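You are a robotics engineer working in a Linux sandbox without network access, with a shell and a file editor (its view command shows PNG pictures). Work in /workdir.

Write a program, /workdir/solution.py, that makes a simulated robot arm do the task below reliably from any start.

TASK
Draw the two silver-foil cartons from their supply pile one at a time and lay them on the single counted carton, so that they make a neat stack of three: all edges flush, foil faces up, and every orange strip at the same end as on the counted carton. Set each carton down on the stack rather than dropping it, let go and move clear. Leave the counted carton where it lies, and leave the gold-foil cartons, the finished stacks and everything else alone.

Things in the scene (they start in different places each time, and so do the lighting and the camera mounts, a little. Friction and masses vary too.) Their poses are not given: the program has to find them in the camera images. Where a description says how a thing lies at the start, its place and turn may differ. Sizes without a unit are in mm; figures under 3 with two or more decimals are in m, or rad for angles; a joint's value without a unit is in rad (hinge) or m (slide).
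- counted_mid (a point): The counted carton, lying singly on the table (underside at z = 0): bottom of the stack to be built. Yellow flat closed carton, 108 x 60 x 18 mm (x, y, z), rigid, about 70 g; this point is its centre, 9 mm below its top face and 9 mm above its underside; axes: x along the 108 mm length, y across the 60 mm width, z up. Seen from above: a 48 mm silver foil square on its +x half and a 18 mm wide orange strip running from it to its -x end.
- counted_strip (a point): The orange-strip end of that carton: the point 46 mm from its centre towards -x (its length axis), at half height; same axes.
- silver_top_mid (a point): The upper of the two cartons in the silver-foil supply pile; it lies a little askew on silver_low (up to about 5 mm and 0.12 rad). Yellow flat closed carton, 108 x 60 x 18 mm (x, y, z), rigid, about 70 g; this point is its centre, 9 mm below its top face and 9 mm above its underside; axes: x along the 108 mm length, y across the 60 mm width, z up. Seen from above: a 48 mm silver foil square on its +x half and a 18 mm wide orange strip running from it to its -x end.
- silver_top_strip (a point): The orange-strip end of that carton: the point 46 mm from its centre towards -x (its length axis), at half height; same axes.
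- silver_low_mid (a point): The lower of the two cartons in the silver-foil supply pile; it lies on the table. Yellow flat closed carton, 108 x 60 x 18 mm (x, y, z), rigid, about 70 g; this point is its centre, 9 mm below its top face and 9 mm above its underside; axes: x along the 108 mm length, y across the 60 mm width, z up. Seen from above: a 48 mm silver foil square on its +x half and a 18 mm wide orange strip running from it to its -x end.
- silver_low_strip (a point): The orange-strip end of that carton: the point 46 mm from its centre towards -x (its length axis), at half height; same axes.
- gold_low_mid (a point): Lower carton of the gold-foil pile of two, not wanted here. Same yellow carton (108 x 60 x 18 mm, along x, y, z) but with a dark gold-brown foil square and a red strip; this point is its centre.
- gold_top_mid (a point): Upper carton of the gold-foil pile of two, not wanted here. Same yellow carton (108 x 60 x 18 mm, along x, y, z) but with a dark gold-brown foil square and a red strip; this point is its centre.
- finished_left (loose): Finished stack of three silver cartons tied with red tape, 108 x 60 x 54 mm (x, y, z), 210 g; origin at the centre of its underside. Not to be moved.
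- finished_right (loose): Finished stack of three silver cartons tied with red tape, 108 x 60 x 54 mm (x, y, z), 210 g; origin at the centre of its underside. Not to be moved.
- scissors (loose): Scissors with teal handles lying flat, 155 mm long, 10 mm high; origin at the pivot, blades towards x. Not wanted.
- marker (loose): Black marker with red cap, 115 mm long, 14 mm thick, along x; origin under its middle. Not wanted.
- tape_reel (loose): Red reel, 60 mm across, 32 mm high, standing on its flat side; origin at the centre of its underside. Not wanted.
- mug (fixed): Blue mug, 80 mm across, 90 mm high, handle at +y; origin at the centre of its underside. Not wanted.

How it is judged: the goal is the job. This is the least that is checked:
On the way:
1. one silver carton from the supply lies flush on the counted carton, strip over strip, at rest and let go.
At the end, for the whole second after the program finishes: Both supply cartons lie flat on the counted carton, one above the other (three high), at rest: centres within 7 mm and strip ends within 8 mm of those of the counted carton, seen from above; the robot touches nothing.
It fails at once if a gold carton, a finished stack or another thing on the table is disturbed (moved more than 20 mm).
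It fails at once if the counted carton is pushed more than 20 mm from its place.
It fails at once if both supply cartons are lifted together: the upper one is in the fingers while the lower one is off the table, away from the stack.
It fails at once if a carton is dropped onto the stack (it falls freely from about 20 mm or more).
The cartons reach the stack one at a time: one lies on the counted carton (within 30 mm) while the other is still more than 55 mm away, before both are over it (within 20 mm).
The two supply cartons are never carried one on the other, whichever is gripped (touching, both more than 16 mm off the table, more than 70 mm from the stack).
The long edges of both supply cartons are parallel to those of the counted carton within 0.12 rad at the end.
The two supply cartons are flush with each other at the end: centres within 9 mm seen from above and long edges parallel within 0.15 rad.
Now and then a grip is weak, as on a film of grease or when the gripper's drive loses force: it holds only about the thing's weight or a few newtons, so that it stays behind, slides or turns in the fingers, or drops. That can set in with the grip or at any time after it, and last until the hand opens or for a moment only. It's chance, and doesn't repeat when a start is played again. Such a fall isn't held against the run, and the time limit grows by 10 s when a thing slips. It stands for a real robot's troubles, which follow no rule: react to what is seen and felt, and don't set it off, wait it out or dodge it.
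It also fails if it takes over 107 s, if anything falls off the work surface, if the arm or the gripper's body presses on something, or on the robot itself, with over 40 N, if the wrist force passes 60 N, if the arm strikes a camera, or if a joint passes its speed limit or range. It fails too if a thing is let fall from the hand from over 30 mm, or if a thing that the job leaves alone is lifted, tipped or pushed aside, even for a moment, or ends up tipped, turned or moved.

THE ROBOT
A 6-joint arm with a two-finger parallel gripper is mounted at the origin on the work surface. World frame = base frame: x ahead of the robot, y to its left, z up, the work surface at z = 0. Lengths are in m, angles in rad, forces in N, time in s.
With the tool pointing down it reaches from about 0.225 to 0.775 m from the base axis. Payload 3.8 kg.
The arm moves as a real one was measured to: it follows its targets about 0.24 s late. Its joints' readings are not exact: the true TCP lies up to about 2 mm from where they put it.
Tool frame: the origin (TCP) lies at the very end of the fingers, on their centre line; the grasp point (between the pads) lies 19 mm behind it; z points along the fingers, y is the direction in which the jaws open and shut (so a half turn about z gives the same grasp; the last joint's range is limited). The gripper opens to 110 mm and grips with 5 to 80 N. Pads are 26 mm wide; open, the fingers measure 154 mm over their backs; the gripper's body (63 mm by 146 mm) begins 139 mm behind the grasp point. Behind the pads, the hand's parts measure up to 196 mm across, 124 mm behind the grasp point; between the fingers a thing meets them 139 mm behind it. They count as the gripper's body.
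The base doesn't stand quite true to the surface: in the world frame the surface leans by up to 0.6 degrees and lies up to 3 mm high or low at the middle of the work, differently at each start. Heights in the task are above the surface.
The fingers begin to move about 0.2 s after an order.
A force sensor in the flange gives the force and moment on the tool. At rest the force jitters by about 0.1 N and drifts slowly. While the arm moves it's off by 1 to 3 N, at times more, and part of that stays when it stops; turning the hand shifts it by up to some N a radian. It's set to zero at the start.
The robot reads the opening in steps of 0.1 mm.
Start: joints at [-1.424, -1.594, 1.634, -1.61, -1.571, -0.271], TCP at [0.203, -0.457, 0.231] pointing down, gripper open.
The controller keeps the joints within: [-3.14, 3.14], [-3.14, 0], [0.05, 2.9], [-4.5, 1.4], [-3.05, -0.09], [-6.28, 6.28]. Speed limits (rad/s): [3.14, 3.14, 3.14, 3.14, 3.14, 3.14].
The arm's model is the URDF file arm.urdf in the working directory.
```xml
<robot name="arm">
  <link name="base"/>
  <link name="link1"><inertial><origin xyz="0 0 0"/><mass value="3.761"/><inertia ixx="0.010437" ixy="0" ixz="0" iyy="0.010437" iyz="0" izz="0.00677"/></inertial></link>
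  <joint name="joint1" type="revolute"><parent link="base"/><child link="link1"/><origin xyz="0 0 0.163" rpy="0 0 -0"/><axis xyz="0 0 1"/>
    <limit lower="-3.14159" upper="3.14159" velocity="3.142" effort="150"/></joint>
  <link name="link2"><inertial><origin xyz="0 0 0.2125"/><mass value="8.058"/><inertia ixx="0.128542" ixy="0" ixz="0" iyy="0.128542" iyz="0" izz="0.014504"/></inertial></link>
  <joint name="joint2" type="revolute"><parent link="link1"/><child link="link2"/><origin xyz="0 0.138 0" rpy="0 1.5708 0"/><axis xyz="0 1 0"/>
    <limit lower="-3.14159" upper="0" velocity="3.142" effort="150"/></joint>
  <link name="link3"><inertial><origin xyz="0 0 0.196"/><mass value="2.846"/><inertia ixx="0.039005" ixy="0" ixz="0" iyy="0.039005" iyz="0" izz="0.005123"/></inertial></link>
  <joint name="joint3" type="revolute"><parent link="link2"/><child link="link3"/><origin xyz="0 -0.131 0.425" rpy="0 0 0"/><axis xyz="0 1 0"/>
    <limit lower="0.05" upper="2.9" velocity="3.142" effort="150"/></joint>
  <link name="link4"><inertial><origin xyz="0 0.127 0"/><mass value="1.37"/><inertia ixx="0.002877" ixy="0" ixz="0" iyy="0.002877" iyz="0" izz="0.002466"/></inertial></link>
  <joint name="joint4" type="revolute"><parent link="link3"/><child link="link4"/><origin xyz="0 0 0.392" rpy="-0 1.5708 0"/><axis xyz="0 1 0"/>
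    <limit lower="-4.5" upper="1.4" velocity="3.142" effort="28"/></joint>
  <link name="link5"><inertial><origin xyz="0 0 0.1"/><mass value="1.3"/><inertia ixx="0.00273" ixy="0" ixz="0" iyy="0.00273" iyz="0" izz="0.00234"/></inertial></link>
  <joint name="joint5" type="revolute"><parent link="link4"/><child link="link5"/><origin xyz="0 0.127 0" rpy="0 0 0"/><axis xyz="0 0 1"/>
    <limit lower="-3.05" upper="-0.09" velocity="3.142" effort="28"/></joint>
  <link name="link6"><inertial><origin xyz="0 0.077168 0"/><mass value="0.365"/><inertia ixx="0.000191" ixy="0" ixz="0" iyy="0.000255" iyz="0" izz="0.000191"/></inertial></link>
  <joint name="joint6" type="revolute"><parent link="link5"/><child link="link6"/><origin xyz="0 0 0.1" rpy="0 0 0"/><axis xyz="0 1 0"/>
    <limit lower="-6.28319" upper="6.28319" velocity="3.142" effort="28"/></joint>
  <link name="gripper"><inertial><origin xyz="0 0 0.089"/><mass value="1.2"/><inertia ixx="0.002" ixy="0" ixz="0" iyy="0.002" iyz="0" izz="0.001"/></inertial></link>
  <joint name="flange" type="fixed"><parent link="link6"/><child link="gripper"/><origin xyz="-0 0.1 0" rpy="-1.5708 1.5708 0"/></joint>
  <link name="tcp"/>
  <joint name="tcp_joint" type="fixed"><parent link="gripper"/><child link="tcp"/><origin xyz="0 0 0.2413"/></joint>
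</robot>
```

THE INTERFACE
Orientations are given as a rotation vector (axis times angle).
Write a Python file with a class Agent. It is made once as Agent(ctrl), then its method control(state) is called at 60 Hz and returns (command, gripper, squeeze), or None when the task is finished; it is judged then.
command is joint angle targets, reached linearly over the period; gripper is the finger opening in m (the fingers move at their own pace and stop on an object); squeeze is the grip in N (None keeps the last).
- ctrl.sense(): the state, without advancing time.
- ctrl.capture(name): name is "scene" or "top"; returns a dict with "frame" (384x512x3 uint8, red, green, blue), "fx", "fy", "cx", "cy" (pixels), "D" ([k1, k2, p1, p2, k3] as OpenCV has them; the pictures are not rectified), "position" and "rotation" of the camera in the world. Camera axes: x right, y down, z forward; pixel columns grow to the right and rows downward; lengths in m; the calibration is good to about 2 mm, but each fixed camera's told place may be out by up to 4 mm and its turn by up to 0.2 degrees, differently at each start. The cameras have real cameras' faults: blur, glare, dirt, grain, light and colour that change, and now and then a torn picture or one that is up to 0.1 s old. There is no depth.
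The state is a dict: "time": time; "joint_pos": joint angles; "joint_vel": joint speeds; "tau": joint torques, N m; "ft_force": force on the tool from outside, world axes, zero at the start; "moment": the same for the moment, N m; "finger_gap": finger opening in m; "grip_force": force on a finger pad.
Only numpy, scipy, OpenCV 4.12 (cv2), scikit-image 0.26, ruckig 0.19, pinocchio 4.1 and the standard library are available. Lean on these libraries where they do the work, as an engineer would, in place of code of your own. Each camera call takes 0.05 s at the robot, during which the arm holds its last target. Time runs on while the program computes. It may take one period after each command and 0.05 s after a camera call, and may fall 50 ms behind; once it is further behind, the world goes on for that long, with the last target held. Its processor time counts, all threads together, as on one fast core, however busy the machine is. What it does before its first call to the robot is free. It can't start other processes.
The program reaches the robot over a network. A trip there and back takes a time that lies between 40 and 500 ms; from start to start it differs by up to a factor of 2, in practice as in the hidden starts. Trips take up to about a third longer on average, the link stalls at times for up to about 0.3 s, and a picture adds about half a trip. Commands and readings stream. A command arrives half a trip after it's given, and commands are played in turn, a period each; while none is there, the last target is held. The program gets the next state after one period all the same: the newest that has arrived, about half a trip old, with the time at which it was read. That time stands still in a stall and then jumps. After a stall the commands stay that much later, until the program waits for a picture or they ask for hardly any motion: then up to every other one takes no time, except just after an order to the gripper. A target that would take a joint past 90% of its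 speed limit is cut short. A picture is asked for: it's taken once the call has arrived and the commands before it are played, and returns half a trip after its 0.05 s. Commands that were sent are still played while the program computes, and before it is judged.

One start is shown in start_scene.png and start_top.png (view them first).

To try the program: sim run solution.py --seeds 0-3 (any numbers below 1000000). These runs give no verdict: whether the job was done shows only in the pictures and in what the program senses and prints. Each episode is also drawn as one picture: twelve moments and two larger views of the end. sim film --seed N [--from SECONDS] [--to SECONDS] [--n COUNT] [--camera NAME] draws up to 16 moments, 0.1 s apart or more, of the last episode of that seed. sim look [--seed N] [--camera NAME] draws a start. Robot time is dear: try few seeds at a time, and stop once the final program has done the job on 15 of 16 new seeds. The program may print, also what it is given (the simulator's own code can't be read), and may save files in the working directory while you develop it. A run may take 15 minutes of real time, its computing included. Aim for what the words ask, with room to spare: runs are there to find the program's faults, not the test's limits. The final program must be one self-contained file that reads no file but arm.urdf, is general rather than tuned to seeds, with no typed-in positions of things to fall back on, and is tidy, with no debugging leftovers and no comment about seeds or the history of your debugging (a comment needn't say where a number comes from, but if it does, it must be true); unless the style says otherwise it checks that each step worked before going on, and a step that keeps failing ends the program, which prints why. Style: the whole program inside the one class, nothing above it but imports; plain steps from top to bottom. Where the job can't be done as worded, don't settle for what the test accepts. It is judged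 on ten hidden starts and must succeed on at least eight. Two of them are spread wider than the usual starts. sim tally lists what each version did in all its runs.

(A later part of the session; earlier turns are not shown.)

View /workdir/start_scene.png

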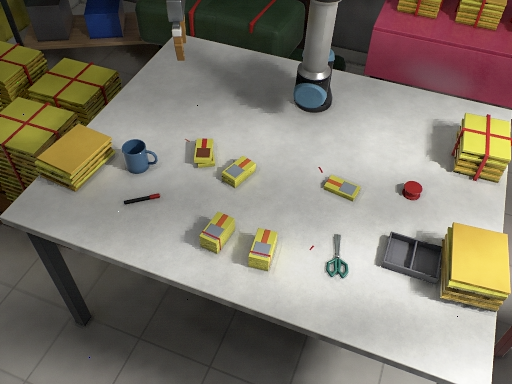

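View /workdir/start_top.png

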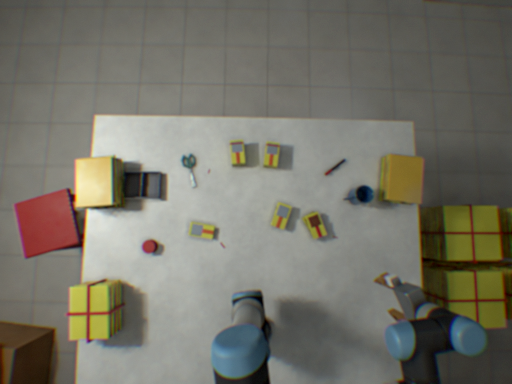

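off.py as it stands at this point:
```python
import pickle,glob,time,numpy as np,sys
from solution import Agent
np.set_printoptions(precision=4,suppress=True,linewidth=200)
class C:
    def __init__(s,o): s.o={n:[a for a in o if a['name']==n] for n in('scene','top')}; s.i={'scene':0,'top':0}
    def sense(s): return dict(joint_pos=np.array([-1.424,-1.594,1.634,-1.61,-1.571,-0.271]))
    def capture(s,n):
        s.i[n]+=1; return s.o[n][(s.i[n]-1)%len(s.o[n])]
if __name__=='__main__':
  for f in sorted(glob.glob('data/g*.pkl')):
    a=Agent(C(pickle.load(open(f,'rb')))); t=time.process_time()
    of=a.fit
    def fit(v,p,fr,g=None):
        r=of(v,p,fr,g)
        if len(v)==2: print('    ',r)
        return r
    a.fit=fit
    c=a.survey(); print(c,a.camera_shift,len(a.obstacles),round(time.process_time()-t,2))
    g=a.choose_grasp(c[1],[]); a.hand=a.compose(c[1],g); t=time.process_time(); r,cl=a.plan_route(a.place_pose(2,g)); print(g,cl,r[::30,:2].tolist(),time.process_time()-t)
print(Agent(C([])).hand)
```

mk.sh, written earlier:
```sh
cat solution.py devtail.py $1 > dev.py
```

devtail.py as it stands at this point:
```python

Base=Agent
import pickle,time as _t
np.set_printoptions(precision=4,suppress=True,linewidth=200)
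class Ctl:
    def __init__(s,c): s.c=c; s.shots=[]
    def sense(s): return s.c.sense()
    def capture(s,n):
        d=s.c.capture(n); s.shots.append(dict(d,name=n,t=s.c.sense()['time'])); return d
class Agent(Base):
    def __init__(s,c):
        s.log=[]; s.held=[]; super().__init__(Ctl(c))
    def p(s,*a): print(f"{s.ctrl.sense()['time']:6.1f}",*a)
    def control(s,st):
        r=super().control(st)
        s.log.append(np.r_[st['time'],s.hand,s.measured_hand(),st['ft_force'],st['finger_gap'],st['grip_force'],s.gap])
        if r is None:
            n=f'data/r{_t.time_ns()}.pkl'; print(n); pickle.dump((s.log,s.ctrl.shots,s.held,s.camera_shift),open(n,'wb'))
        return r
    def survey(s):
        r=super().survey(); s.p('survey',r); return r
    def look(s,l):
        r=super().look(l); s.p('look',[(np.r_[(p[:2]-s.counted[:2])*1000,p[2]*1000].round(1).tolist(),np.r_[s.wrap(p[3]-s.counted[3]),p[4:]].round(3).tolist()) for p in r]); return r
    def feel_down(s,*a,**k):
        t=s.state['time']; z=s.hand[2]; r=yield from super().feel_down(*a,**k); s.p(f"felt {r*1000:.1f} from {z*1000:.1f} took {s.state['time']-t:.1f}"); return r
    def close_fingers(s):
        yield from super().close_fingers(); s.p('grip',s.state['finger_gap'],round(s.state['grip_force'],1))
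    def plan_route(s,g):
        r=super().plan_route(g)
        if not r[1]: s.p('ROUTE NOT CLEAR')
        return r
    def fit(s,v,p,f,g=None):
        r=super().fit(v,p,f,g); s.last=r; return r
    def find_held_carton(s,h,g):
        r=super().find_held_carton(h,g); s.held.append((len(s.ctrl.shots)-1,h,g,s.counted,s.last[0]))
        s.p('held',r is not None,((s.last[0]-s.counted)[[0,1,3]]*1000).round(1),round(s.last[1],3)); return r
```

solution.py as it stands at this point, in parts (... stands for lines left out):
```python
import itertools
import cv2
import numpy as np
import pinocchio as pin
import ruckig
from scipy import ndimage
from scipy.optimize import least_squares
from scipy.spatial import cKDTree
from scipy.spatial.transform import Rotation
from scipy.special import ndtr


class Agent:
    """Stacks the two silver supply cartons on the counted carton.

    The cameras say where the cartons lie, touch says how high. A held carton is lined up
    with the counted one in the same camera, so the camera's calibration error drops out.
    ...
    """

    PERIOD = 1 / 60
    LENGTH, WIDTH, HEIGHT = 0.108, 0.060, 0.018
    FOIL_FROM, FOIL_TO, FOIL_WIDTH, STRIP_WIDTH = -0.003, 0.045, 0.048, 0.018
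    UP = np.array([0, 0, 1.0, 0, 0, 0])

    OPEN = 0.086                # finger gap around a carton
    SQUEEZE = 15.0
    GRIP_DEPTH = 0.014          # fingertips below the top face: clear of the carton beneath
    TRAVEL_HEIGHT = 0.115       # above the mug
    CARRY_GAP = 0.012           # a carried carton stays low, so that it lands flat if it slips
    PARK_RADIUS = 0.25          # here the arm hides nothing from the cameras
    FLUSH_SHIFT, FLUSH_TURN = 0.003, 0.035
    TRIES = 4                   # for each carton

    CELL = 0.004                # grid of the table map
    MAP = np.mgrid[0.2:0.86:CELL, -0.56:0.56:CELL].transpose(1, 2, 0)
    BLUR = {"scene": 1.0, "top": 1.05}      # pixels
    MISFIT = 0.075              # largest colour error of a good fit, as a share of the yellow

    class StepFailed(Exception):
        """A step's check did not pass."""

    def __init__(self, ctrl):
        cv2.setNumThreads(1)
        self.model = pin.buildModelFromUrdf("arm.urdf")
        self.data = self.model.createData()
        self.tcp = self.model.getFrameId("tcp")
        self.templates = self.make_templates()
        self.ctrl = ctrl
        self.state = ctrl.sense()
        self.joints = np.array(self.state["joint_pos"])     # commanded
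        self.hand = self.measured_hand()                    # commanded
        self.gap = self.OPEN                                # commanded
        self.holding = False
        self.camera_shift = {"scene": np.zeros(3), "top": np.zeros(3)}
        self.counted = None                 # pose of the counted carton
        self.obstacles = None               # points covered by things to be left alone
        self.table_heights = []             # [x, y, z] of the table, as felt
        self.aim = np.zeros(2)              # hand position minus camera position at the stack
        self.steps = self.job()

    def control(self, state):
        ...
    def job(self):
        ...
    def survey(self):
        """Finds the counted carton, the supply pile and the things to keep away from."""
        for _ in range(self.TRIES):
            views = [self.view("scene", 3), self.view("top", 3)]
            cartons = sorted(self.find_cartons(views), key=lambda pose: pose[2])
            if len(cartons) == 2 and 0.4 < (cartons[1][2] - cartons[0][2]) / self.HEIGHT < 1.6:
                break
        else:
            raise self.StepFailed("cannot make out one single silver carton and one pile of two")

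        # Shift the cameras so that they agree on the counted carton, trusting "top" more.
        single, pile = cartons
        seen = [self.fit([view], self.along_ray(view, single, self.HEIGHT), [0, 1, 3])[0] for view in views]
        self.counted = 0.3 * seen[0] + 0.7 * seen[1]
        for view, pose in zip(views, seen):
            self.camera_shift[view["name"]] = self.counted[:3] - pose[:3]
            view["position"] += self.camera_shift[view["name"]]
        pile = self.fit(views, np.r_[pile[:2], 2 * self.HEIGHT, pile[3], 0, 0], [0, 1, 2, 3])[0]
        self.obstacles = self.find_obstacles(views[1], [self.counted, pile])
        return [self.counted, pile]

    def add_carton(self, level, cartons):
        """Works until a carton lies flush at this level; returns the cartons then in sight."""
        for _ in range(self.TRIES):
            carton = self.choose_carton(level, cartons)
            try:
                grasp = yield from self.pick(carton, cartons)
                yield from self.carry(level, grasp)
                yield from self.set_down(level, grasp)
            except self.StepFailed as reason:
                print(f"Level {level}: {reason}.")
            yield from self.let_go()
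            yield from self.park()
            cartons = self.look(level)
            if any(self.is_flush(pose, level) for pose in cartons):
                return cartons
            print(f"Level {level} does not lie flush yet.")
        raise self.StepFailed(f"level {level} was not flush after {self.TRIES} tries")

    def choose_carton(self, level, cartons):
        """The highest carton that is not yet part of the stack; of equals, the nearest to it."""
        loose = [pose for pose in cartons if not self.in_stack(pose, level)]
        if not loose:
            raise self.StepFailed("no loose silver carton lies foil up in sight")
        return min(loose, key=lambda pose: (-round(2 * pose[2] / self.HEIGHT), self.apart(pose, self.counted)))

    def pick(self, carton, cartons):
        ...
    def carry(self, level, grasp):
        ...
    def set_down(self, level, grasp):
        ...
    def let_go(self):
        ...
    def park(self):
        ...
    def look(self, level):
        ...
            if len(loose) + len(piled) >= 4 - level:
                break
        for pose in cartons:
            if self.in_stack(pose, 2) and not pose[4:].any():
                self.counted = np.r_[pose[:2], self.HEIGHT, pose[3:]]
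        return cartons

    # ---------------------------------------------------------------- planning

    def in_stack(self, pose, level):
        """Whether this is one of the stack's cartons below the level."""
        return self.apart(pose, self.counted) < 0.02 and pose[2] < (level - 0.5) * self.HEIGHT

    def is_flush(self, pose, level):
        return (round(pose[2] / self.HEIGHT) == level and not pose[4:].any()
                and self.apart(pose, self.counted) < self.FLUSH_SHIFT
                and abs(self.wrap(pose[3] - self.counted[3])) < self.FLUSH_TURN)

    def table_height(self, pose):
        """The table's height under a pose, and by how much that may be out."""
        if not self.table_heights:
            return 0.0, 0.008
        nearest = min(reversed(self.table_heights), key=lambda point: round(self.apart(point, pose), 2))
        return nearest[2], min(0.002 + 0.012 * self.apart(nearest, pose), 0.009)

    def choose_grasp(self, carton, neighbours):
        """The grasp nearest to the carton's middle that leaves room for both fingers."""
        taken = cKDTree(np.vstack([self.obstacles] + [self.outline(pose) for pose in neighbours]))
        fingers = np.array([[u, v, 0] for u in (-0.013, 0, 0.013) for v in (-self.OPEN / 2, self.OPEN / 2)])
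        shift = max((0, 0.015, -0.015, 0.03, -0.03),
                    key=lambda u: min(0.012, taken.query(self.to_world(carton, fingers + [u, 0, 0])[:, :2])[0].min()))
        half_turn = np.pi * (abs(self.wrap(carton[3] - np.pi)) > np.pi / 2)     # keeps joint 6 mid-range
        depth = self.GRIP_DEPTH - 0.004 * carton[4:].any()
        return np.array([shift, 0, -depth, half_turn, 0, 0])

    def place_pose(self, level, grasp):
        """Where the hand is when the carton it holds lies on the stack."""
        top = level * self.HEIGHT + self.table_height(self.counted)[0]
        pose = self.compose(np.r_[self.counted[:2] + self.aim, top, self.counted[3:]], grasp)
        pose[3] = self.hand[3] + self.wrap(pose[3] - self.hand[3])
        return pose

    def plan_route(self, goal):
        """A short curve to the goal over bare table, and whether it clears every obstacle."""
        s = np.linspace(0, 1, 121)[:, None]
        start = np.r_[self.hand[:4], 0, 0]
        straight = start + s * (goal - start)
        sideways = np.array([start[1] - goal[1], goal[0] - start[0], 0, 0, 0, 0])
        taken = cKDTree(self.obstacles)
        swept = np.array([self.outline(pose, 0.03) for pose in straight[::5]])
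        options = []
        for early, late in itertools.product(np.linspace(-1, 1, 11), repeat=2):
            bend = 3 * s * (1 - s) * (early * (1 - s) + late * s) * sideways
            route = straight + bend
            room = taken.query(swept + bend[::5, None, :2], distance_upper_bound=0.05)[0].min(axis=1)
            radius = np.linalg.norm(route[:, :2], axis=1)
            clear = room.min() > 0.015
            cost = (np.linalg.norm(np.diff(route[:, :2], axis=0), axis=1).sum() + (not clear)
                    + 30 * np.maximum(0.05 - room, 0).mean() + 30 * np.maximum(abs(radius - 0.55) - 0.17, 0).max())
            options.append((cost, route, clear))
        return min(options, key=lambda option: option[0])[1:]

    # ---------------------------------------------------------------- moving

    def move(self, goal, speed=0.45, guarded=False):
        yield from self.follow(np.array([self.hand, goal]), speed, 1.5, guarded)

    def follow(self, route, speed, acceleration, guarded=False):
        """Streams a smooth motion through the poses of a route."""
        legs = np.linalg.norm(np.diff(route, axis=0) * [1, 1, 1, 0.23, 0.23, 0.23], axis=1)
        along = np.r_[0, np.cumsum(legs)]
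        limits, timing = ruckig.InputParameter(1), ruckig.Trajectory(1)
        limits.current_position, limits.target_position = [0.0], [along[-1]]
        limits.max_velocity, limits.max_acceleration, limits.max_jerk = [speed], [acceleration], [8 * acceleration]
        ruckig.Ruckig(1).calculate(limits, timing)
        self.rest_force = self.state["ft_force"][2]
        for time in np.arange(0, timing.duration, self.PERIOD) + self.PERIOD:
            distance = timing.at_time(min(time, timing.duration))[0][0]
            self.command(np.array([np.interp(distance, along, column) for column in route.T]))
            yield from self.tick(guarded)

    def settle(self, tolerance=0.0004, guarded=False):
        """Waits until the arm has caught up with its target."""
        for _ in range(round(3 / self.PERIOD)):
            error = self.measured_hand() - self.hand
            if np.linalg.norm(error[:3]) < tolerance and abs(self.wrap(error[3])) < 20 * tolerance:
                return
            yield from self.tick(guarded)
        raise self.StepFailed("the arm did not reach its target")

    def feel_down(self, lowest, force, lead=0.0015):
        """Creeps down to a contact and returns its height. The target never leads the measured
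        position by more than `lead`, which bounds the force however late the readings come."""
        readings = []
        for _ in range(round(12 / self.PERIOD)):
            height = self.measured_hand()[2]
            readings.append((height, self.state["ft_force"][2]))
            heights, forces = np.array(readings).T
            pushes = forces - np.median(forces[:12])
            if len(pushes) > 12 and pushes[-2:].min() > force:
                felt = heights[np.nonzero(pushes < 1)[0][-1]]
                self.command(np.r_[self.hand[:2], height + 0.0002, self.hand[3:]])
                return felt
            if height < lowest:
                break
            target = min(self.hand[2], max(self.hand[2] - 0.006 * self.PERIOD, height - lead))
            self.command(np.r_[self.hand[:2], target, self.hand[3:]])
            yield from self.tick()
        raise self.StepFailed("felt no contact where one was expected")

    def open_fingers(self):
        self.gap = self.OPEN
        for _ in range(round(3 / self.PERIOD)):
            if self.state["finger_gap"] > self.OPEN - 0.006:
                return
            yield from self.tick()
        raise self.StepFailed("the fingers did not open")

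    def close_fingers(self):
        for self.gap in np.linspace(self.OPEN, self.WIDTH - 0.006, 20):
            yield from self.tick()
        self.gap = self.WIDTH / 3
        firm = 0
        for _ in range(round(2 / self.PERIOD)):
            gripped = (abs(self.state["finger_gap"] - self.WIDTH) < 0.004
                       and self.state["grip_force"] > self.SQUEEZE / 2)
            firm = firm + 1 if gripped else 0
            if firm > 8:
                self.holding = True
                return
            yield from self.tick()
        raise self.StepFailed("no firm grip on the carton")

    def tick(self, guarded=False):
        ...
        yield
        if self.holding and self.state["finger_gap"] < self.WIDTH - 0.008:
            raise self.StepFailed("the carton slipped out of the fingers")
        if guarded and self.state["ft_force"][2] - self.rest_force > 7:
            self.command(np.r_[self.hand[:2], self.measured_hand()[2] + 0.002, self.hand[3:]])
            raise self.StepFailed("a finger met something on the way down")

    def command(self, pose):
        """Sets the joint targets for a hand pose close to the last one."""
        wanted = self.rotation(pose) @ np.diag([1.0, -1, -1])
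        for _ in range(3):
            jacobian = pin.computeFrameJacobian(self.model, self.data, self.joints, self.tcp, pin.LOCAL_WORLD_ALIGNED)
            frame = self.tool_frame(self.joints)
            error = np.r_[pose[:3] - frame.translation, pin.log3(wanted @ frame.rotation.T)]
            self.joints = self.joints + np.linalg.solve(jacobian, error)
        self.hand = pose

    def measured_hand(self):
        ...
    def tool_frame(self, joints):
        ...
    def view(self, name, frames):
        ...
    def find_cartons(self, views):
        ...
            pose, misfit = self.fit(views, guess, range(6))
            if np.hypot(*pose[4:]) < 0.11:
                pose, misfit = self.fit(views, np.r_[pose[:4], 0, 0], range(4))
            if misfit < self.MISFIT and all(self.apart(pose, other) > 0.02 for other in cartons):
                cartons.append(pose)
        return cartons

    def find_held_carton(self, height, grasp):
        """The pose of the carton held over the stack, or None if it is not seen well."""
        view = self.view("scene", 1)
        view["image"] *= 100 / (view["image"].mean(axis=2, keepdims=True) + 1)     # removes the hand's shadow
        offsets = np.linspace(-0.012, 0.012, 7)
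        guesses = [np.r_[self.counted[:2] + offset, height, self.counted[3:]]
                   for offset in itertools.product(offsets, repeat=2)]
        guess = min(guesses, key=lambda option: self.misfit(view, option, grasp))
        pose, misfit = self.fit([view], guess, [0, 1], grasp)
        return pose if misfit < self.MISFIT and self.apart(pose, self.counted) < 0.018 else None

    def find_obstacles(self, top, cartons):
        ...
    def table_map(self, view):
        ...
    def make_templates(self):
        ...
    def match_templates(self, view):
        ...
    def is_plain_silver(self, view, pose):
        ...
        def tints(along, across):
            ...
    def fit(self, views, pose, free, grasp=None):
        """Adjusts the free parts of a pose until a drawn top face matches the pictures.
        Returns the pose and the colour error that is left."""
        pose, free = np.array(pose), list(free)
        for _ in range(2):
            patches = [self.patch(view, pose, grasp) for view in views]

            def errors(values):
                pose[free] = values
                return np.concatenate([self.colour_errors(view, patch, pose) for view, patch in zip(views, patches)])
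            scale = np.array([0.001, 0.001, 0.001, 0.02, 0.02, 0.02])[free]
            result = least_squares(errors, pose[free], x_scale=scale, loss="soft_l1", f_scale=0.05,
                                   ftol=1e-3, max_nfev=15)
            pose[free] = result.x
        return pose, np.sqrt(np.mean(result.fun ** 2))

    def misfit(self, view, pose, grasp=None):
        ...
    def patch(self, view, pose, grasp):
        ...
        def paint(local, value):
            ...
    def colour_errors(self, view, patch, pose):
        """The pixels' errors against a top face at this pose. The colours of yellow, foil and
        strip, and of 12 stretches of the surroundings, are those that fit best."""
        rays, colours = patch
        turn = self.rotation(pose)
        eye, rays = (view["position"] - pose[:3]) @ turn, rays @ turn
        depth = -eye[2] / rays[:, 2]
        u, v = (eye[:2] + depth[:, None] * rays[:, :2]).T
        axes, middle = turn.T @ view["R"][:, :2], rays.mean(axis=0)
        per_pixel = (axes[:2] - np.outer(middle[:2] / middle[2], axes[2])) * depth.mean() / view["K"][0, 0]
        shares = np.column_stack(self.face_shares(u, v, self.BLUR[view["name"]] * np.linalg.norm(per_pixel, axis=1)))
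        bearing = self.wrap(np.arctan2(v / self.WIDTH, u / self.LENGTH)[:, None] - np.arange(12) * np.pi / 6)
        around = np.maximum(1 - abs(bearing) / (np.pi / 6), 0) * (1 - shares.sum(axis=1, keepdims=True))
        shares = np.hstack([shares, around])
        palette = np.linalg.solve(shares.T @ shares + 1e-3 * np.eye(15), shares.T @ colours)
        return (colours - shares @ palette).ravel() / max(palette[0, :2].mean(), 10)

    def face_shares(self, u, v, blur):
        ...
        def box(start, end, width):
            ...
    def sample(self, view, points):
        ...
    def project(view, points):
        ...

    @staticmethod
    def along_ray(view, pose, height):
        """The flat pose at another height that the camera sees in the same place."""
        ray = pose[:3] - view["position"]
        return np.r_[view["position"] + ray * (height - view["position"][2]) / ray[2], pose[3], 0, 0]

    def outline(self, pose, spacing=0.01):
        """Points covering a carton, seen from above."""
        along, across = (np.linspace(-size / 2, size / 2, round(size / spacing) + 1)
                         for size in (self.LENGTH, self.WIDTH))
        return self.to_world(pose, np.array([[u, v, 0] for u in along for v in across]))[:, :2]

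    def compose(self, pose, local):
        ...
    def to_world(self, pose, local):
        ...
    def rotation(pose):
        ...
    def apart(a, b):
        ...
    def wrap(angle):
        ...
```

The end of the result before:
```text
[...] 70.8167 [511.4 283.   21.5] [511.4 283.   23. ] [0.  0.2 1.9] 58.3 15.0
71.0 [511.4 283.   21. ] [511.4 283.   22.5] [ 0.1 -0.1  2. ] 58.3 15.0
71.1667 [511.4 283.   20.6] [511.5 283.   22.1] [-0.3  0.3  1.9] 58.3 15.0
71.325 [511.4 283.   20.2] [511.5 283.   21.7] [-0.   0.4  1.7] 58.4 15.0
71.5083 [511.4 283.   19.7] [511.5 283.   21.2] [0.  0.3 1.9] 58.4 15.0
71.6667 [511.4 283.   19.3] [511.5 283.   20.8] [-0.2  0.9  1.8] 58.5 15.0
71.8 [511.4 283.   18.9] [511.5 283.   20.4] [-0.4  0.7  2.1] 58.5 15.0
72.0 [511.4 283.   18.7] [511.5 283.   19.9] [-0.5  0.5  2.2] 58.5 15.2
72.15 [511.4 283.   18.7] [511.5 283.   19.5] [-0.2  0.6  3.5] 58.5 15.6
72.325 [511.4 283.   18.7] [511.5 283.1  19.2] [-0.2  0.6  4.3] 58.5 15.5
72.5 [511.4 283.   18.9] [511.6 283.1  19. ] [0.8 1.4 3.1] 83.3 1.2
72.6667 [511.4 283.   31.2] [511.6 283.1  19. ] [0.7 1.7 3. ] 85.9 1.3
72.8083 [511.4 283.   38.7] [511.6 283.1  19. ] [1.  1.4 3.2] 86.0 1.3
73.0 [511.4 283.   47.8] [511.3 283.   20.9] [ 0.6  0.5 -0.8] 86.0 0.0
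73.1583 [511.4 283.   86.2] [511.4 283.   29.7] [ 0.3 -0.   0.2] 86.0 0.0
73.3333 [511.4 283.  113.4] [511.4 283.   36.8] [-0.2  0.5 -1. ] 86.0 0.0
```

```bash
cd /workdir; cat > held3.py <<'E'
from off import *
import cv2, itertools
truth=[[(-8.5,7.3),(-.1,.6)],[(3.7,.2),(2.3,2.1),(2.3,2.1)],[(-3.9,1.2),(.3,.1),(-3.9,1.1),(.1,-.1)]]
for mode in ('mean','rg','max','green'):
 for blur in (1.0,1.3):
  E=[];E2=[]
  for f,tr in zip(sorted(glob.glob('data/r*.pkl')),truth):
    log,shots,held,cs=pickle.load(open(f,'rb'))
    for (i,h,g,cnt,seen),t in zip(held,tr):
        def norm(v):
            im=v['image']; d={'mean':im.mean(2),'rg':im[...,:2].mean(2),'max':im.max(2),'green':im@np.float32([.3,.59,.11])}[mode]
            v['image']=im*100/(d[...,None]+1); return v
        a=Agent(C([shots[i]])); a.camera_shift=cs; a.BLUR={'scene':blur}
        p,m=a.fit([norm(a.view('scene',1))],np.r_[cnt[:2]+np.array(t)/1000,h,cnt[3:]],[0,1],g)
        b=Agent(C(shots[:3])); b.camera_shift=cs; b.BLUR={'scene':blur}
        r,_=b.fit([norm(b.view('scene',3))],cnt,[0,1],g)
        E.append((p-cnt)[:2]*1000-t); E2.append((p-r)[:2]*1000-t)
  print(mode,blur); print('  ',np.round(E,1).tolist(),np.sqrt(np.mean(np.square(E))).round(2)); print('  ',np.round(E2,1).tolist(),np.sqrt(np.mean(np.square(E2))).round(2))
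E
python held3.py
```

```text
[ 0.2029 -0.4568  0.2308  1.9886 -0.0008 -0.    ]
mean 1.0
   [[0.7, 0.0], [1.1, 0.1], [-2.3, 0.4], [-2.8, 0.0], [-3.0, 0.2], [1.0, 0.3], [0.7, 0.4], [0.7, 0.3], [0.6, 0.8]] 1.24
   [[-0.1, -0.3], [0.3, -0.2], [-1.8, -0.7], [-2.3, -1.1], [-2.4, -1.0], [0.4, -0.2], [0.1, -0.1], [0.1, -0.2], [-0.1, 0.3]] 0.98
mean 1.3
   [[0.8, -0.1], [1.2, -0.1], [-1.6, -0.1], [-2.5, -0.4], [-2.7, -0.3], [0.9, 0.2], [0.6, 0.4], [0.6, 0.3], [0.5, 0.8]] 1.07
   [[-0.1, -0.2], [0.3, -0.2], [-1.9, -0.9], [-2.7, -1.2], [-2.9, -1.2], [0.4, -0.3], [0.2, -0.2], [0.1, -0.3], [0.1, 0.2]] 1.15
rg 1.0
   [[0.3, 0.2], [0.8, 0.2], [-3.2, 0.6], [-3.8, 0.1], [-4.0, 0.2], [0.6, 0.3], [0.2, 0.7], [0.1, 0.4], [0.0, 1.0]] 1.57
   [[-0.2, -0.2], [0.3, -0.2], [-2.4, -0.6], [-3.0, -1.1], [-3.2, -1.0], [0.5, -0.4], [0.2, -0.1], [0.0, -0.3], [-0.0, 0.3]] 1.25
rg 1.3
   [[0.4, 0.1], [0.8, 0.1], [-2.5, 0.0], [-3.4, -0.4], [-3.6, -0.2], [0.5, 0.3], [0.2, 0.6], [-0.0, 0.4], [-0.1, 0.9]] 1.37
   [[-0.1, -0.3], [0.3, -0.3], [-2.4, -0.9], [-3.3, -1.3], [-3.5, -1.2], [0.6, -0.4], [0.3, -0.2], [0.1, -0.4], [0.0, 0.1]] 1.38
max 1.0
   [[0.4, 0.0], [0.9, 0.1], [-3.7, 0.5], [-4.6, 0.0], [-5.0, 0.3], [0.5, 0.3], [0.3, 0.6], [-0.1, 0.4], [-0.1, 0.8]] 1.86
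   [[-0.3, -0.2], [0.2, -0.2], [-2.9, -0.7], [-3.7, -1.2], [-4.2, -0.9], [0.2, -0.2], [-0.1, 0.1], [-0.5, -0.1], [-0.5, 0.3]] 1.55
max 1.3
   [[0.4, -0.0], [0.9, -0.0], [-3.1, 0.0], [-4.1, -0.5], [-4.4, -0.4], [0.4, 0.3], [0.2, 0.5], [-0.2, 0.3], [-0.2, 0.8]] 1.65
   [[-0.3, -0.2], [0.2, -0.2], [-3.1, -0.9], [-4.0, -1.4], [-4.3, -1.3], [0.2, -0.2], [-0.0, 0.0], [-0.4, -0.2], [-0.4, 0.3]] 1.66
green 1.0
   [[0.6, 0.1], [1.0, 0.1], [-2.7, 0.5], [-3.3, 0.0], [-3.5, 0.3], [0.9, 0.3], [0.6, 0.5], [0.3, 0.4], [0.3, 0.9]] 1.39
   [[-0.1, -0.3], [0.3, -0.2], [-1.9, -0.7], [-2.5, -1.1], [-2.7, -0.9], [0.4, -0.3], [0.1, -0.1], [-0.1, -0.2], [-0.1, 0.3]] 1.07
green 1.3
   [[0.6, 0.0], [1.0, 0.0], [-2.2, -0.0], [-3.1, -0.4], [-3.2, -0.2], [0.8, 0.2], [0.5, 0.5], [0.3, 0.3], [0.3, 0.9]] 1.24
   [[-0.1, -0.3], [0.3, -0.2], [-2.2, -0.9], [-3.1, -1.3], [-3.2, -1.1], [0.5, -0.4], [0.2, -0.1], [-0.0, -0.3], [0.0, 0.2]] 1.27
```

```bash
cd /workdir; python - <<'E'
s=open('solution.py').read()
def rep(a,b):
    global s
    assert s.count(a)==1,a
    s=s.replace(a,b)
def between(a,b,new):
    global s
    i=s.index(a); j=s.index(b,i); s=s[:i]+new+s[j:]
rep('''    OPEN = 0.086                # finger gap around a carton
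''','''    WIDE, NARROW = 0.096, 0.078     # finger gaps around a carton
''')
rep('CARRY_GAP = 0.012 ','CARRY_GAP = 0.011 ')
rep('TRIES = 4 ','TRIES = 5 ')
rep('self.gap = self.OPEN                                # commanded','self.gap = self.WIDE                                # commanded')
rep('''        self.obstacles = None ''','''        self.pile_bottom = None             # pose of the lower supply carton
        self.obstacles = None ''')
rep('''        self.steps = self.job()''','''        self.aim_checked = False            # whether a released carton has confirmed it
        self.steps = self.job()''')
rep('''        self.obstacles = self.find_obstacles''','''        self.pile_bottom = pile - self.HEIGHT * self.UP
        self.obstacles = self.find_obstacles''')
between('    def add_carton','    def choose_carton','''    def add_carton(self, level, cartons):
        """Works until a carton lies flush at this level; returns the cartons then in sight."""
        for _ in range(self.TRIES):
            carton = self.choose_carton(level, cartons)
            placed = False
            try:
                grasp = yield from self.pick(carton, level, cartons)
                yield from self.carry(level, grasp)
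                yield from self.set_down(level, grasp)
                placed = True
            except self.StepFailed as reason:
                print(f"Level {level}: {reason}.")
            yield from self.let_go()
            yield from self.park()
            cartons = self.look(level)
            if self.check_stack(level, cartons, placed):
                return cartons
            print(f"Level {level} does not lie flush yet.")
        raise self.StepFailed(f"level {level} was not flush after {self.TRIES} tries")

''')
between('    def pick','    def park','''    def pick(self, carton, level, cartons):
        """Grips a carton across its width. Returns the grasp: the hand's pose on the carton."""
        neighbours = self.neighbours(carton, level, cartons)
        grasp, opening, room = self.choose_grasp(carton, neighbours)
        leaning = carton[4:].any()
        hemmed_in = room < 0.003 and not leaning and carton[2] < 1.5 * self.HEIGHT
        top = self.compose(carton, grasp * [not hemmed_in, 0, 0, 1, 0, 0])
        top[3] %= 2 * np.pi
        if self.apart(carton, self.counted) < 0.1:
            top[:2] += self.aim
        table, doubt = self.table_height(top)
        top[2] += table
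        must_feel = doubt > 0.0025 or leaning or hemmed_in

        self.gap = 0.0 if must_feel else opening
        yield from self.move(np.r_[top[:2], self.TRAVEL_HEIGHT, top[3:]])
        yield from self.move(top + (doubt + 0.002 + 0.005 * leaning) * self.UP, speed=0.2)
        yield from self.settle()
        if must_feel:
            felt = yield from self.creep(top - (doubt + 0.005) * self.UP, force=3.0)
            if felt is None:
                raise self.StepFailed("felt no carton where one was seen")
            if not leaning:
                self.table_heights.append(np.r_[top[:2], table + felt - top[2]])
            top[2] = felt
            if hemmed_in:
                yield from self.slide_clear(carton, top, neighbours)
                raise self.StepFailed("no room for the fingers, so the carton was slid clear")
            yield from self.move(self.compose(top, 0.005 * self.UP))
            yield from self.open_fingers(opening)

        grip = self.compose(top, grasp[2] * self.UP)
        if leaning or room < 0.008:
            if (yield from self.creep(grip, force=3.0)) is not None:
                raise self.StepFailed("a finger met something on the way down")
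        else:
            yield from self.move(grip, speed=0.05)
            yield from self.settle(tolerance=0.001)
        yield from self.close_fingers()
        return grasp

    def slide_clear(self, carton, top, neighbours):
        """Presses the shut fingers on a carton and draws it away from what it lies against."""
        nearest = np.argsort(np.linalg.norm(neighbours[:, :2] - carton[:2], axis=1))[:20]
        away = carton[:2] - neighbours[nearest, :2].mean(axis=0)
        yield from self.move(top - 0.0007 * self.UP)
        yield from self.move(self.hand + np.r_[0.04 * away / np.linalg.norm(away), 0, 0, 0, 0], speed=0.04)
        yield from self.settle(tolerance=0.002)

    def carry(self, level, grasp):
        """Lifts the carton, makes sure it came along, and brings it over the stack."""
        goal = self.place_pose(level, grasp) + self.CARRY_GAP * self.UP
        route, clear = self.plan_route(goal)
        lifted = max(self.hand[2] + self.GRIP_DEPTH + 0.006, goal[2])
        route[:, 2] = np.linspace(lifted, goal[2], len(route)) if clear else self.TRAVEL_HEIGHT
        yield from self.move(route[0], speed=0.08)
        yield from self.settle(tolerance=0.002)
        yield from self.follow(route, speed=0.25, acceleration=0.6)
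        yield from self.move(goal, speed=0.08)
        yield from self.settle()

    def set_down(self, level, grasp):
        """Feels for the stack and, if the carton is seen to be off, shifts it and feels again."""
        expected = self.place_pose(level, grasp)
        table, doubt = self.table_height(self.counted)
        felt = yield from self.creep(expected - (doubt + 0.002) * self.UP, force=2.0)
        if felt is None:
            raise self.StepFailed("did not feel the carton touch the stack")
        if abs(felt - expected[2]) < doubt:
            self.table_heights.append(np.r_[self.counted[:2], table + felt - expected[2]])

        yield from self.wait(0.3)
        seen = self.find_held_carton(level, grasp)
        if seen is not None and self.apart(seen, self.counted) > (0.0035 if self.aim_checked else 0.001):
            self.aim += self.counted[:2] - seen[:2]
            touching = np.r_[self.place_pose(level, grasp)[:2], felt, self.hand[3:]]
            yield from self.move(np.r_[self.hand[:2], felt + 0.0025, self.hand[3:]], speed=0.02)
            yield from self.move(touching + 0.0025 * self.UP, speed=0.03)
            yield from self.settle()
            if (yield from self.creep(touching - 0.003 * self.UP, force=2.0)) is None:
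                raise self.StepFailed("did not feel the shifted carton touch the stack")

    def let_go(self):
        self.holding = False
        if 0 < self.gap < self.NARROW:
            yield from self.open_fingers(self.NARROW)

''')
rep('''    # ---------------------------------------------------------------- planning
''','''    def check_stack(self, level, cartons, placed):
        """Whether the level lies flush. What a carton just placed is off by corrects the aim."""
        for pose in cartons:
            if round(pose[2] / self.HEIGHT) == level and not pose[4:].any() and self.apart(pose, self.counted) < 0.02:
                if placed:
                    self.aim += self.counted[:2] - pose[:2]
                    self.aim_checked = True
                return (self.apart(pose, self.counted) < self.FLUSH_SHIFT
                        and abs(self.wrap(pose[3] - self.counted[3])) < self.FLUSH_TURN)
        return False

    # ---------------------------------------------------------------- planning
''')
between('    def is_flush','    def table_height','')
rep('min(0.002 + 0.012 * self.apart(nearest, pose), 0.009)','0.002 + 0.01 * self.apart(nearest, pose)')
between('    def choose_grasp','    def place_pose','''    def neighbours(self, carton, level, cartons):
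        """Points on the tops of all the other things, hidden cartons included."""
        others = [pose for pose in cartons if pose is not carton]
        others.append(self.counted + (level - 2) * self.HEIGHT * self.UP)
        if level == 2 and carton[2] > self.pile_bottom[2] + 0.004:
            others.append(self.pile_bottom)
        return np.vstack([np.insert(self.obstacles, 2, 3 * self.HEIGHT, axis=1)]
                         + [self.face_points(pose, 0.004) for pose in others])

    def choose_grasp(self, carton, neighbours):
        """The most central and widest grasp with room for the fingers; its opening and room."""
        depth = self.GRIP_DEPTH - 0.004 * carton[4:].any()
        half_turn = np.pi * (abs(self.wrap(carton[3] - np.pi)) > np.pi / 2)     # keeps joint 6 mid-range
        options = []
        for shift, opening in itertools.product((0, 0.015, -0.015, 0.03, -0.03), (self.WIDE, self.NARROW)):
            backs = self.to_world(carton, np.array([[shift + u, side * (opening / 2 + 0.004 + w / 2), w - depth]
                                                    for u in (-0.013, 0, 0.013) for side in (-1, 1)
                                                    for w in (0, 0.014, 0.032, 0.05)]))
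            level_with = neighbours[:, 2] > backs[:, 2:] - 0.002
            room = cdist(backs[:, :2], neighbours[:, :2])[level_with].min(initial=0.01)
            options.append((np.array([shift, 0, -depth, half_turn, 0, 0]), opening, room))
        return max(options, key=lambda option: round(option[2], 3))

''')
rep('from scipy.special','from scipy.spatial.distance import cdist\nfrom scipy.special')
s=s.replace('from scipy.spatial.transform import Rotation\nfrom scipy.spatial.distance import cdist\n','from scipy.spatial.distance import cdist\nfrom scipy.spatial.transform import Rotation\n')
rep('self.outline(pose, 0.03) for','self.face_points(pose, 0.03)[:, :2] for')
rep('''    def outline(self, pose, spacing=0.01):
        """Points covering a carton, seen from above."""''','''    def face_points(self, pose, spacing):
        """Points covering a carton's top face."""''')
rep('for u in along for v in across]))[:, :2]','for u in along for v in across]))')
between('    def move','    def follow','''    def move(self, goal, speed=0.45):
        yield from self.follow(np.array([self.hand, goal]), speed, 1.5)

''')
rep('speed, acceleration, guarded=False','speed, acceleration')
rep('''        self.rest_force = self.state["ft_force"][2]
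''','')
rep('tolerance=0.0004, guarded=False','tolerance=0.0004')
s=s.replace('self.tick(guarded)','self.tick()')
between('    def feel_down','    def command','''    def creep(self, goal, force):
        """Creeps down to the goal. Stops at a contact and returns its height, or else None.

        The target never leads the measured height by more than 1.8 mm, which bounds the
        force however late the readings come."""
        start, heights, forces = self.hand, [], []

        def at(height):
            return start + (goal - start) * (height - start[2]) / (goal[2] - start[2])
        for _ in range(round(15 / self.PERIOD)):
            heights.append(self.measured_hand()[2])
            forces.append(self.state["ft_force"][2])
            pushes = np.array(forces) - np.median(forces[:12])
            if len(pushes) > 12 and pushes[-3:].min() > force:
                self.command(at(heights[-1] + 0.0002))
                return heights[np.nonzero(pushes < 1)[0][-1]]
            if heights[-1] < goal[2] + 0.0005:
                return None
            wanted = max(self.hand[2] - 0.006 * self.PERIOD, heights[-1] - 0.0018, goal[2])
            self.command(at(min(wanted, self.hand[2])))
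            yield from self.tick()
        raise self.StepFailed("the hand did not come down")

    def open_fingers(self, gap):
        self.gap = gap
        for _ in range(round(3 / self.PERIOD)):
            if self.state["finger_gap"] > gap - 0.006:
                return
            yield from self.tick()
        raise self.StepFailed("the fingers did not open")

    def close_fingers(self):
        for gap in np.linspace(self.gap, self.WIDTH - 0.006, 20):
            self.gap = gap
            yield from self.tick()
        self.gap = self.WIDTH - 0.02
        firm = 0
        for _ in range(round(2 / self.PERIOD)):
            gripped = (abs(self.state["finger_gap"] - self.WIDTH) < 0.005
                       and self.state["grip_force"] > self.SQUEEZE / 2)
            firm = firm + 1 if gripped else 0
            if firm > 8:
                self.holding = True
                return
            yield from self.tick()
        raise self.StepFailed("no firm grip on the carton")

    def wait(self, seconds):
        for _ in range(round(seconds / self.PERIOD)):
            yield from self.tick()

    def tick(self):
        """Lets one period pass, then checks that a held carton is still there."""
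        yield
        if self.holding and self.state["finger_gap"] < self.WIDTH - 0.008:
            raise self.StepFailed("the carton slipped out of the fingers")

''')
rep('''    def find_held_carton(self, height, grasp):
        """The pose of the carton held over the stack''','''    def find_held_carton(self, level, grasp):
        """The pose of the carton held on the stack''')
rep('offset, height, self.counted[3:]]','offset, level * self.HEIGHT, self.counted[3:]]')
open('solution.py','w').write(s)

s=open('devtail.py').read()
between('    def feel_down','    def close_f','''    def creep(s,*a,**k):
        t=s.state['time']; z=s.hand[2]; r=yield from super().creep(*a,**k); s.p(f"felt {(r or 0)*1000:.1f} from {z*1000:.1f} took {s.state['time']-t:.1f}"); return r
    def choose_grasp(s,c,n):
        r=super().choose_grasp(c,n)
        if r[2]<.01 or r[1]<.09 or r[0][0]: s.p('grasp',r)
        return r
''')
rep("(s.last[0]-s.counted)[[0,1,3]]","(s.last[0]-s.counted)[[0,1]]")
open('devtail.py','w').write(s)
E
mkdir old; mv data/r*.pkl old; sh mk.sh; sim run dev.py --seeds 2-5
```

```text
seed 2: ran (49.54 s, 1.93 s of it while the program computed)
  peaks (forces smoothed over 0.04 s; joint_speed as a share of its limit): {'wrist_N': 9.81, 'joint_speed': 0.5}
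  printed:
       3.3 survey [array([0.5114, 0.283 , 0.018 , 5.3838, 0.    , 0.    ]), array([ 0.6524, -0.0092,  0.0331,  2.6768,  0.    ,  0.    ])]
       9.2 felt 36.4 from 43.1 took 2.5
      12.2 grip 0.05808 15.0
      21.2 felt 24.4 from 36.2 took 3.9
      21.9 held True [2.1 0.9] 0.026
      24.0 felt 24.4 from 26.9 took 1.2
      28.6 look [([1.8, -0.5, 35.8], [0.008, 0.0, 0.0]), ([141.5, -293.1, 15.5], [-2.894, 0.0, 0.0])]
      34.6 grip 0.05808 15.0
      43.0 felt 45.3 from 53.4 took 2.8
      43.8 held True [-2.7  0.5] 0.031
      48.1 look [([-0.6, -0.1, 53.8], [0.01, 0.0, 0.0])]
    Done: the stack is three high and flush.
    data/r1799222555104355407.pkl
seed 3: ran (79.58 s, 4.65 s of it while the program computed)
  peaks (forces smoothed over 0.04 s; joint_speed as a share of its limit): {'wrist_N': 11.67, 'joint_speed': 0.55}
  printed:
       2.6 survey [array([ 0.5435, -0.0311,  0.018 ,  0.7472,  0.    ,  0.    ]), array([ 0.4675, -0.1817,  0.0346,  4.6742,  0.    ,  0.    ])]
       9.5 felt 33.0 from 44.6 took 3.4
      12.3 grip 0.05819 15.0
      19.8 felt 20.6 from 31.4 took 3.1
      20.4 held True [-0.  -1.7] 0.038
      22.3 felt 20.6 from 23.1 took 1.0
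      26.4 look [([0.8, 0.1, 36.0], [0.003, 0.0, 0.0]), ([-79.6, -141.3, 69.6], [-2.378, 0.069, 0.399])]
      33.7 felt 0.0 from 77.1 took 4.4
    Level 3: felt no carton where one was seen.
      37.3 look [([0.8, 0.0, 36.0], [0.002, 0.0, 0.0]), ([-79.6, -141.2, 69.6], [-2.38, 0.07, 0.399])]
    Level 3 does not lie flush yet.
      43.9 felt 0.0 from 77.1 took 4.4
    Level 3: felt no carton where one was seen.
      47.5 look [([0.8, 0.0, 35.9], [0.002, 0.0, 0.0]), ([-79.4, -142.3, 65.7], [-2.37, 0.157, 0.354])]
    Level 3 does not lie flush yet.
      54.0 felt 0.0 from 73.2 took 4.4
    Level 3: felt no carton where one was seen.
      57.6 look [([0.8, 0.1, 36.0], [0.003, 0.0, 0.0]), ([-79.5, -141.6, 69.3], [-2.377, 0.097, 0.383])]
    Level 3 does not lie flush yet.
      64.4 felt 0.0 from 76.8 took 4.5
    Level 3: felt no carton where one was seen.
      67.9 look [([0.8, 0.0, 36.0], [0.002, 0.0, 0.0]), ([-79.5, -141.4, 69.3], [-2.378, 0.081, 0.399])]
    Level 3 does not lie flush yet.
      74.7 felt 0.0 from 76.8 took 4.6
    Level 3: felt no carton where one was seen.
      78.2 look [([0.8, 0.0, 36.0], [0.002, 0.0, 0.0]), ([-79.4, -142.4, 65.6], [-2.37, 0.159, 0.356])]
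    Level 3 does not lie flush yet.
    Stopped: level 3 was not flush after 5 tries.
    data/r1799222578640391844.pkl
seed 4: ran (82.8 s, 4.71 s of it while the program computed)
  peaks (forces smoothed over 0.04 s; joint_speed as a share of its limit): {'wrist_N': 11.13, 'joint_speed': 0.74}
  printed:
       2.8 survey [array([0.4939, 0.1981, 0.018 , 2.5059, 0.    , 0.    ]), array([0.5766, 0.0658, 0.0339, 4.8729, 0.    , 0.    ])]
       7.8 felt 39.7 from 43.9 took 1.6
      10.6 grip 0.05808 15.0
      18.5 felt 26.4 from 38.8 took 3.6
      19.1 held True [-3.5 -1.3] 0.027
      21.2 felt 26.4 from 28.9 took 1.1
      25.4 look [([73.4, -132.6, 60.6], [2.179, 0.057, 0.545]), ([-1.6, 0.3, 35.2], [0.009, 0.0, 0.0])]
      34.6 felt 0.0 from 75.5 took 4.7
    Level 3: felt no carton where one was seen.
      38.3 look [([73.5, -132.6, 61.2], [2.18, 0.045, 0.535]), ([-1.6, 0.3, 35.3], [0.012, 0.0, 0.0])]
    Level 3 does not lie flush yet.
      45.2 felt 0.0 from 76.0 took 4.5
    Level 3: felt no carton where one was seen.
      49.0 look [([73.1, -132.8, 63.4], [2.171, -0.009, 0.535]), ([-1.4, 0.3, 35.4], [0.012, 0.0, 0.0])]
    Level 3 does not lie flush yet.
      55.9 felt 0.0 from 78.2 took 4.5
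    Level 3: felt no carton where one was seen.
      59.8 look [([73.5, -132.6, 60.8], [2.175, 0.04, 0.529]), ([-1.3, 0.2, 35.7], [0.012, 0.0, 0.0])]
    Level 3 does not lie flush yet.
      66.6 felt 0.0 from 75.7 took 4.5
    Level 3: felt no carton where one was seen.
      70.4 look [([73.2, -132.8, 63.3], [2.173, -0.013, 0.529]), ([-1.6, 0.3, 35.3], [0.012, 0.0, 0.0])]
    Level 3 does not lie flush yet.
      77.5 felt 0.0 from 78.2 took 4.7
    Level 3: felt no carton where one was seen.
      81.4 look [([73.2, -132.8, 63.3], [2.173, -0.012, 0.531]), ([-1.6, 0.3, 35.3], [0.012, 0.0, 0.0])]
    Level 3 does not lie flush yet.
    Stopped: level 3 was not flush after 5 tries.
    data/r1799222589348552555.pkl
seed 5: ran (51.5 s, 2.07 s of it while the program computed)
  peaks (forces smoothed over 0.04 s; joint_speed as a share of its limit): {'wrist_N': 10.67, 'joint_speed': 0.42}
  printed:
       3.5 survey [array([ 0.4856, -0.2525,  0.018 ,  1.2046,  0.    ,  0.    ]), array([0.6248, 0.2379, 0.039 , 2.2477, 0.    , 0.    ])]
      11.1 felt 38.1 from 49.0 took 3.9
      14.1 grip 0.05808 15.0
      23.0 felt 20.3 from 32.2 took 3.9
      23.8 held True [-1.9 -0.7] 0.016
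      25.9 felt 20.2 from 22.8 took 1.2
      30.3 look [([143.0, 489.9, 21.4], [0.982, 0.0, 0.0]), ([-0.4, 0.1, 35.4], [0.009, 0.0, 0.0])]
      35.8 grip 0.05808 15.0
      45.0 felt 38.7 from 49.3 took 3.6
      45.7 held True [ 0.7 -0.2] 0.018
      50.1 look [([-0.0, 0.4, 53.3], [0.005, 0.0, 0.0])]
    Done: the stack is three high and flush.
    data/r1799222555630155075.pkl
seed 2 drawn, picture: /workdir/pics/film_14_2.png
seed 3 drawn, picture: /workdir/pics/film_14_3.png
seed 4 drawn, picture: /workdir/pics/film_14_4.png
seed 5 drawn, picture: /workdir/pics/film_14_5.png
4 run
```

```bash
cd /workdir; python - <<'E'
s=open('solution.py').read()
def rep(a,b):
    global s
    assert s.count(a)==1,a
    s=s.replace(a,b)
rep('''        return (colours - shares @ palette).ravel() / max(palette[0, :2].mean(), 10)''','''        yellowness = palette[0, 1] - palette[0, 2]
        return (colours - shares @ palette).ravel() / max(yellowness, 1)''')
rep('f_scale=0.05','f_scale=0.08')
rep('MISFIT = 0.075              # largest colour error of a good fit, as a share of the yellow','MISFIT = 0.15               # largest colour error of a good fit, relative to the yellowness')
open('solution.py','w').write(s)
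E
cat > replay.py <<'E'
from off import *
fs=sys.argv[1:] or sorted(glob.glob('old/r*.pkl')+glob.glob('data/r*.pkl'))
for f in fs:
    log,shots,held,cs=pickle.load(open(f,'rb')); print(f)
    for i in range(len(shots)-1):
        if shots[i]['name']=='scene' and shots[i+1]['name']=='top':
            a=Agent(C(shots[i:i+2])); a.camera_shift=cs; of=a.fit; ms=[]
            def fit(v,*x):
                r=of(v,*x)
                if len(v)==2: ms.append((round(r[1],3).item(),round(np.hypot(*r[0][4:]),2).item()))
                return r
            a.fit=fit
            c=a.find_cartons([a.view('scene',1),a.view('top',1)])
            print('  ',i,[(p[:3]*1000).round(1).tolist() for p in c],ms)
    for i,h,g,cnt,seen in held:
        a=Agent(C([shots[i]])); a.camera_shift=cs; a.counted=cnt
        of=a.fit
        def fit(*x):
            r=of(*x); print('   held',((r[0]-cnt)[:2]*1000).round(1),round(r[1],3)); return r
        a.fit=fit; a.find_held_carton(h if h>1 else (h-.002)/.018+.11,g)
E
OMP_NUM_THREADS=1 python replay.py
```

```text
[ 0.2029 -0.4568  0.2308  1.9886 -0.0008 -0.    ]
data/r1799222555104355407.pkl
   2 [[652.3, -9.2, 32.9], [511.4, 283.0, 17.8]] [(0.052, 0.04), (0.054, 0.0), (0.056, 0.01), (0.056, 0.0)]
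   7 [[513.2, 282.5, 35.7], [652.8, -10.0, 15.3]] [(0.053, 0.01), (0.053, 0.0), (0.051, 0.03), (0.053, 0.0)]
   10 [[510.8, 282.9, 53.7]] [(0.053, 0.01), (0.053, 0.0)]
   held [2.8 0.8] 0.039
   held [-1.5  0.2] 0.048
data/r1799222555630155075.pkl
   2 [[624.9, 237.7, 38.7], [485.5, -252.5, 17.7]] [(0.087, 0.03), (0.087, 0.0), (0.065, 0.04), (0.067, 0.0)]
   7 [[628.6, 237.2, 21.3], [485.2, -252.3, 35.3]] [(0.084, 0.01), (0.082, 0.0), (0.055, 0.03), (0.056, 0.0)]
   10 [[485.6, -252.1, 53.2]] [(0.054, 0.03), (0.055, 0.0)]
   held [-1.8 -0.6] 0.027
   held [ 0.8 -0.1] 0.03
data/r1799222578640391844.pkl
   2 [[467.6, -181.7, 34.5], [543.4, -31.1, 17.8]] [(0.06, 0.01), (0.058, 0.0), (0.054, 0.03), (0.056, 0.0)]
   7 [[544.3, -31.1, 35.9], [466.3, -181.0, 16.4]] [(0.048, 0.03), (0.051, 0.0), (0.056, 0.01), (0.056, 0.0)]
   9 [[544.2, -31.1, 35.8], [466.4, -180.9, 16.5]] [(0.049, 0.04), (0.052, 0.0), (0.056, 0.01), (0.056, 0.0)]
   11 [[544.3, -31.1, 35.8], [466.3, -181.0, 16.5]] [(0.049, 0.03), (0.052, 0.0), (0.057, 0.02), (0.057, 0.0)]
   13 [[544.3, -31.1, 35.9], [466.4, -181.0, 16.5]] [(0.048, 0.03), (0.05, 0.0), (0.055, 0.01), (0.055, 0.0)]
   15 [[544.3, -31.1, 35.9], [466.4, -181.0, 16.5]] [(0.049, 0.04), (0.052, 0.0), (0.055, 0.01), (0.055, 0.0)]
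   17 [[544.3, -31.1, 35.8], [466.3, -181.0, 16.5]] [(0.048, 0.03), (0.052, 0.0), (0.057, 0.02), (0.057, 0.0)]
   held [ 0.1 -1.6] 0.063
data/r1799222589348552555.pkl
   2 [[493.7, 198.2, 17.6], [576.5, 65.8, 33.9]] [(0.066, 0.03), (0.067, 0.0), (0.051, 0.03), (0.051, 0.0)]
   7 [[573.8, 67.6, 15.6], [492.3, 198.5, 35.1]] [(0.053, 0.04), (0.05, 0.0), (0.053, 0.01), (0.054, 0.0)]
   9 [[573.9, 67.7, 15.7], [492.3, 198.4, 35.3]] [(0.051, 0.04), (0.05, 0.0), (0.053, 0.01), (0.053, 0.0)]
   11 [[573.9, 67.7, 15.7], [492.4, 198.4, 35.3]] [(0.051, 0.04), (0.05, 0.0), (0.052, 0.01), (0.052, 0.0)]
   13 [[573.8, 67.7, 15.9], [492.5, 198.3, 35.6]] [(0.055, 0.05), (0.053, 0.0), (0.055, 0.03), (0.056, 0.0)]
   15 [[573.9, 67.7, 15.7], [492.3, 198.4, 35.2]] [(0.051, 0.04), (0.05, 0.0), (0.052, 0.01), (0.053, 0.0)]
   17 [[573.9, 67.7, 15.7], [492.3, 198.4, 35.2]] [(0.051, 0.04), (0.05, 0.0), (0.052, 0.01), (0.053, 0.0)]
   held [-3.5 -1.3] 0.045
old/r1799222317448796292.pkl
   2 [[445.0, 85.0, 17.7], [429.3, -199.2, 35.3]] [(0.053, 0.01), (0.053, 0.0), (0.052, 0.02), (0.053, 0.0)]
   7 [[445.3, 85.6, 35.3], [431.0, -198.0, 17.6]] [(0.052, 0.01), (0.052, 0.0), (0.058, 0.02), (0.057, 0.0)]
   10 [[444.8, 85.1, 53.3]] [(0.053, 0.02), (0.052, 0.0)]
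   held [-7.8  7.3] 0.034
   held [1.  0.7] 0.036
old/r1799222343688221748.pkl
   2 [[652.3, -9.2, 32.9], [511.4, 283.0, 17.8]] [(0.052, 0.04), (0.054, 0.0), (0.056, 0.01), (0.056, 0.0)]
   7 [[515.1, 283.2, 35.7], [652.7, -10.0, 15.2]] [(0.053, 0.01), (0.053, 0.0), (0.05, 0.03), (0.052, 0.0)]
   10 [[513.6, 285.1, 35.8], [652.8, -10.0, 15.4]] [(0.054, 0.01), (0.054, 0.0), (0.051, 0.04), (0.054, 0.0)]
   13 [[652.9, -10.0, 15.5], [513.7, 285.1, 35.8]] [(0.051, 0.03), (0.055, 0.0), (0.054, 0.01), (0.054, 0.0)]
   15 [[506.7, 279.5, 35.7], [652.7, -10.1, 15.2]] [(0.053, 0.01), (0.054, 0.0), (0.05, 0.03), (0.052, 0.0)]
   held [2.2 0.5] 0.04
   held [0.3 2. ] 0.045
   held [0.2 2.1] 0.046
old/r1799222346737802606.pkl
   2 [[573.7, -260.5, 17.9], [541.1, -53.6, 36.2]] [(0.056, 0.02), (0.058, 0.0), (0.06, 0.01), (0.06, 0.0)]
   7 [[543.4, -55.4, 18.1], [569.9, -259.2, 35.7]] [(0.065, 0.03), (0.065, 0.0), (0.052, 0.02), (0.053, 0.0)]
   10 [[543.4, -55.4, 18.0], [574.0, -260.3, 35.9]] [(0.062, 0.02), (0.062, 0.0), (0.055, 0.04), (0.055, 0.0)]
   13 [[569.8, -259.4, 54.0]] [(0.055, 0.01), (0.055, 0.0)]
   16 [[573.9, -260.6, 53.6]] [(0.056, 0.01), (0.057, 0.0)]
   held [-2.8  1.4] 0.051
   held [1.  0.5] 0.042
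   held [-3.2  1.5] 0.053
   held [0.7 0.7] 0.046
```

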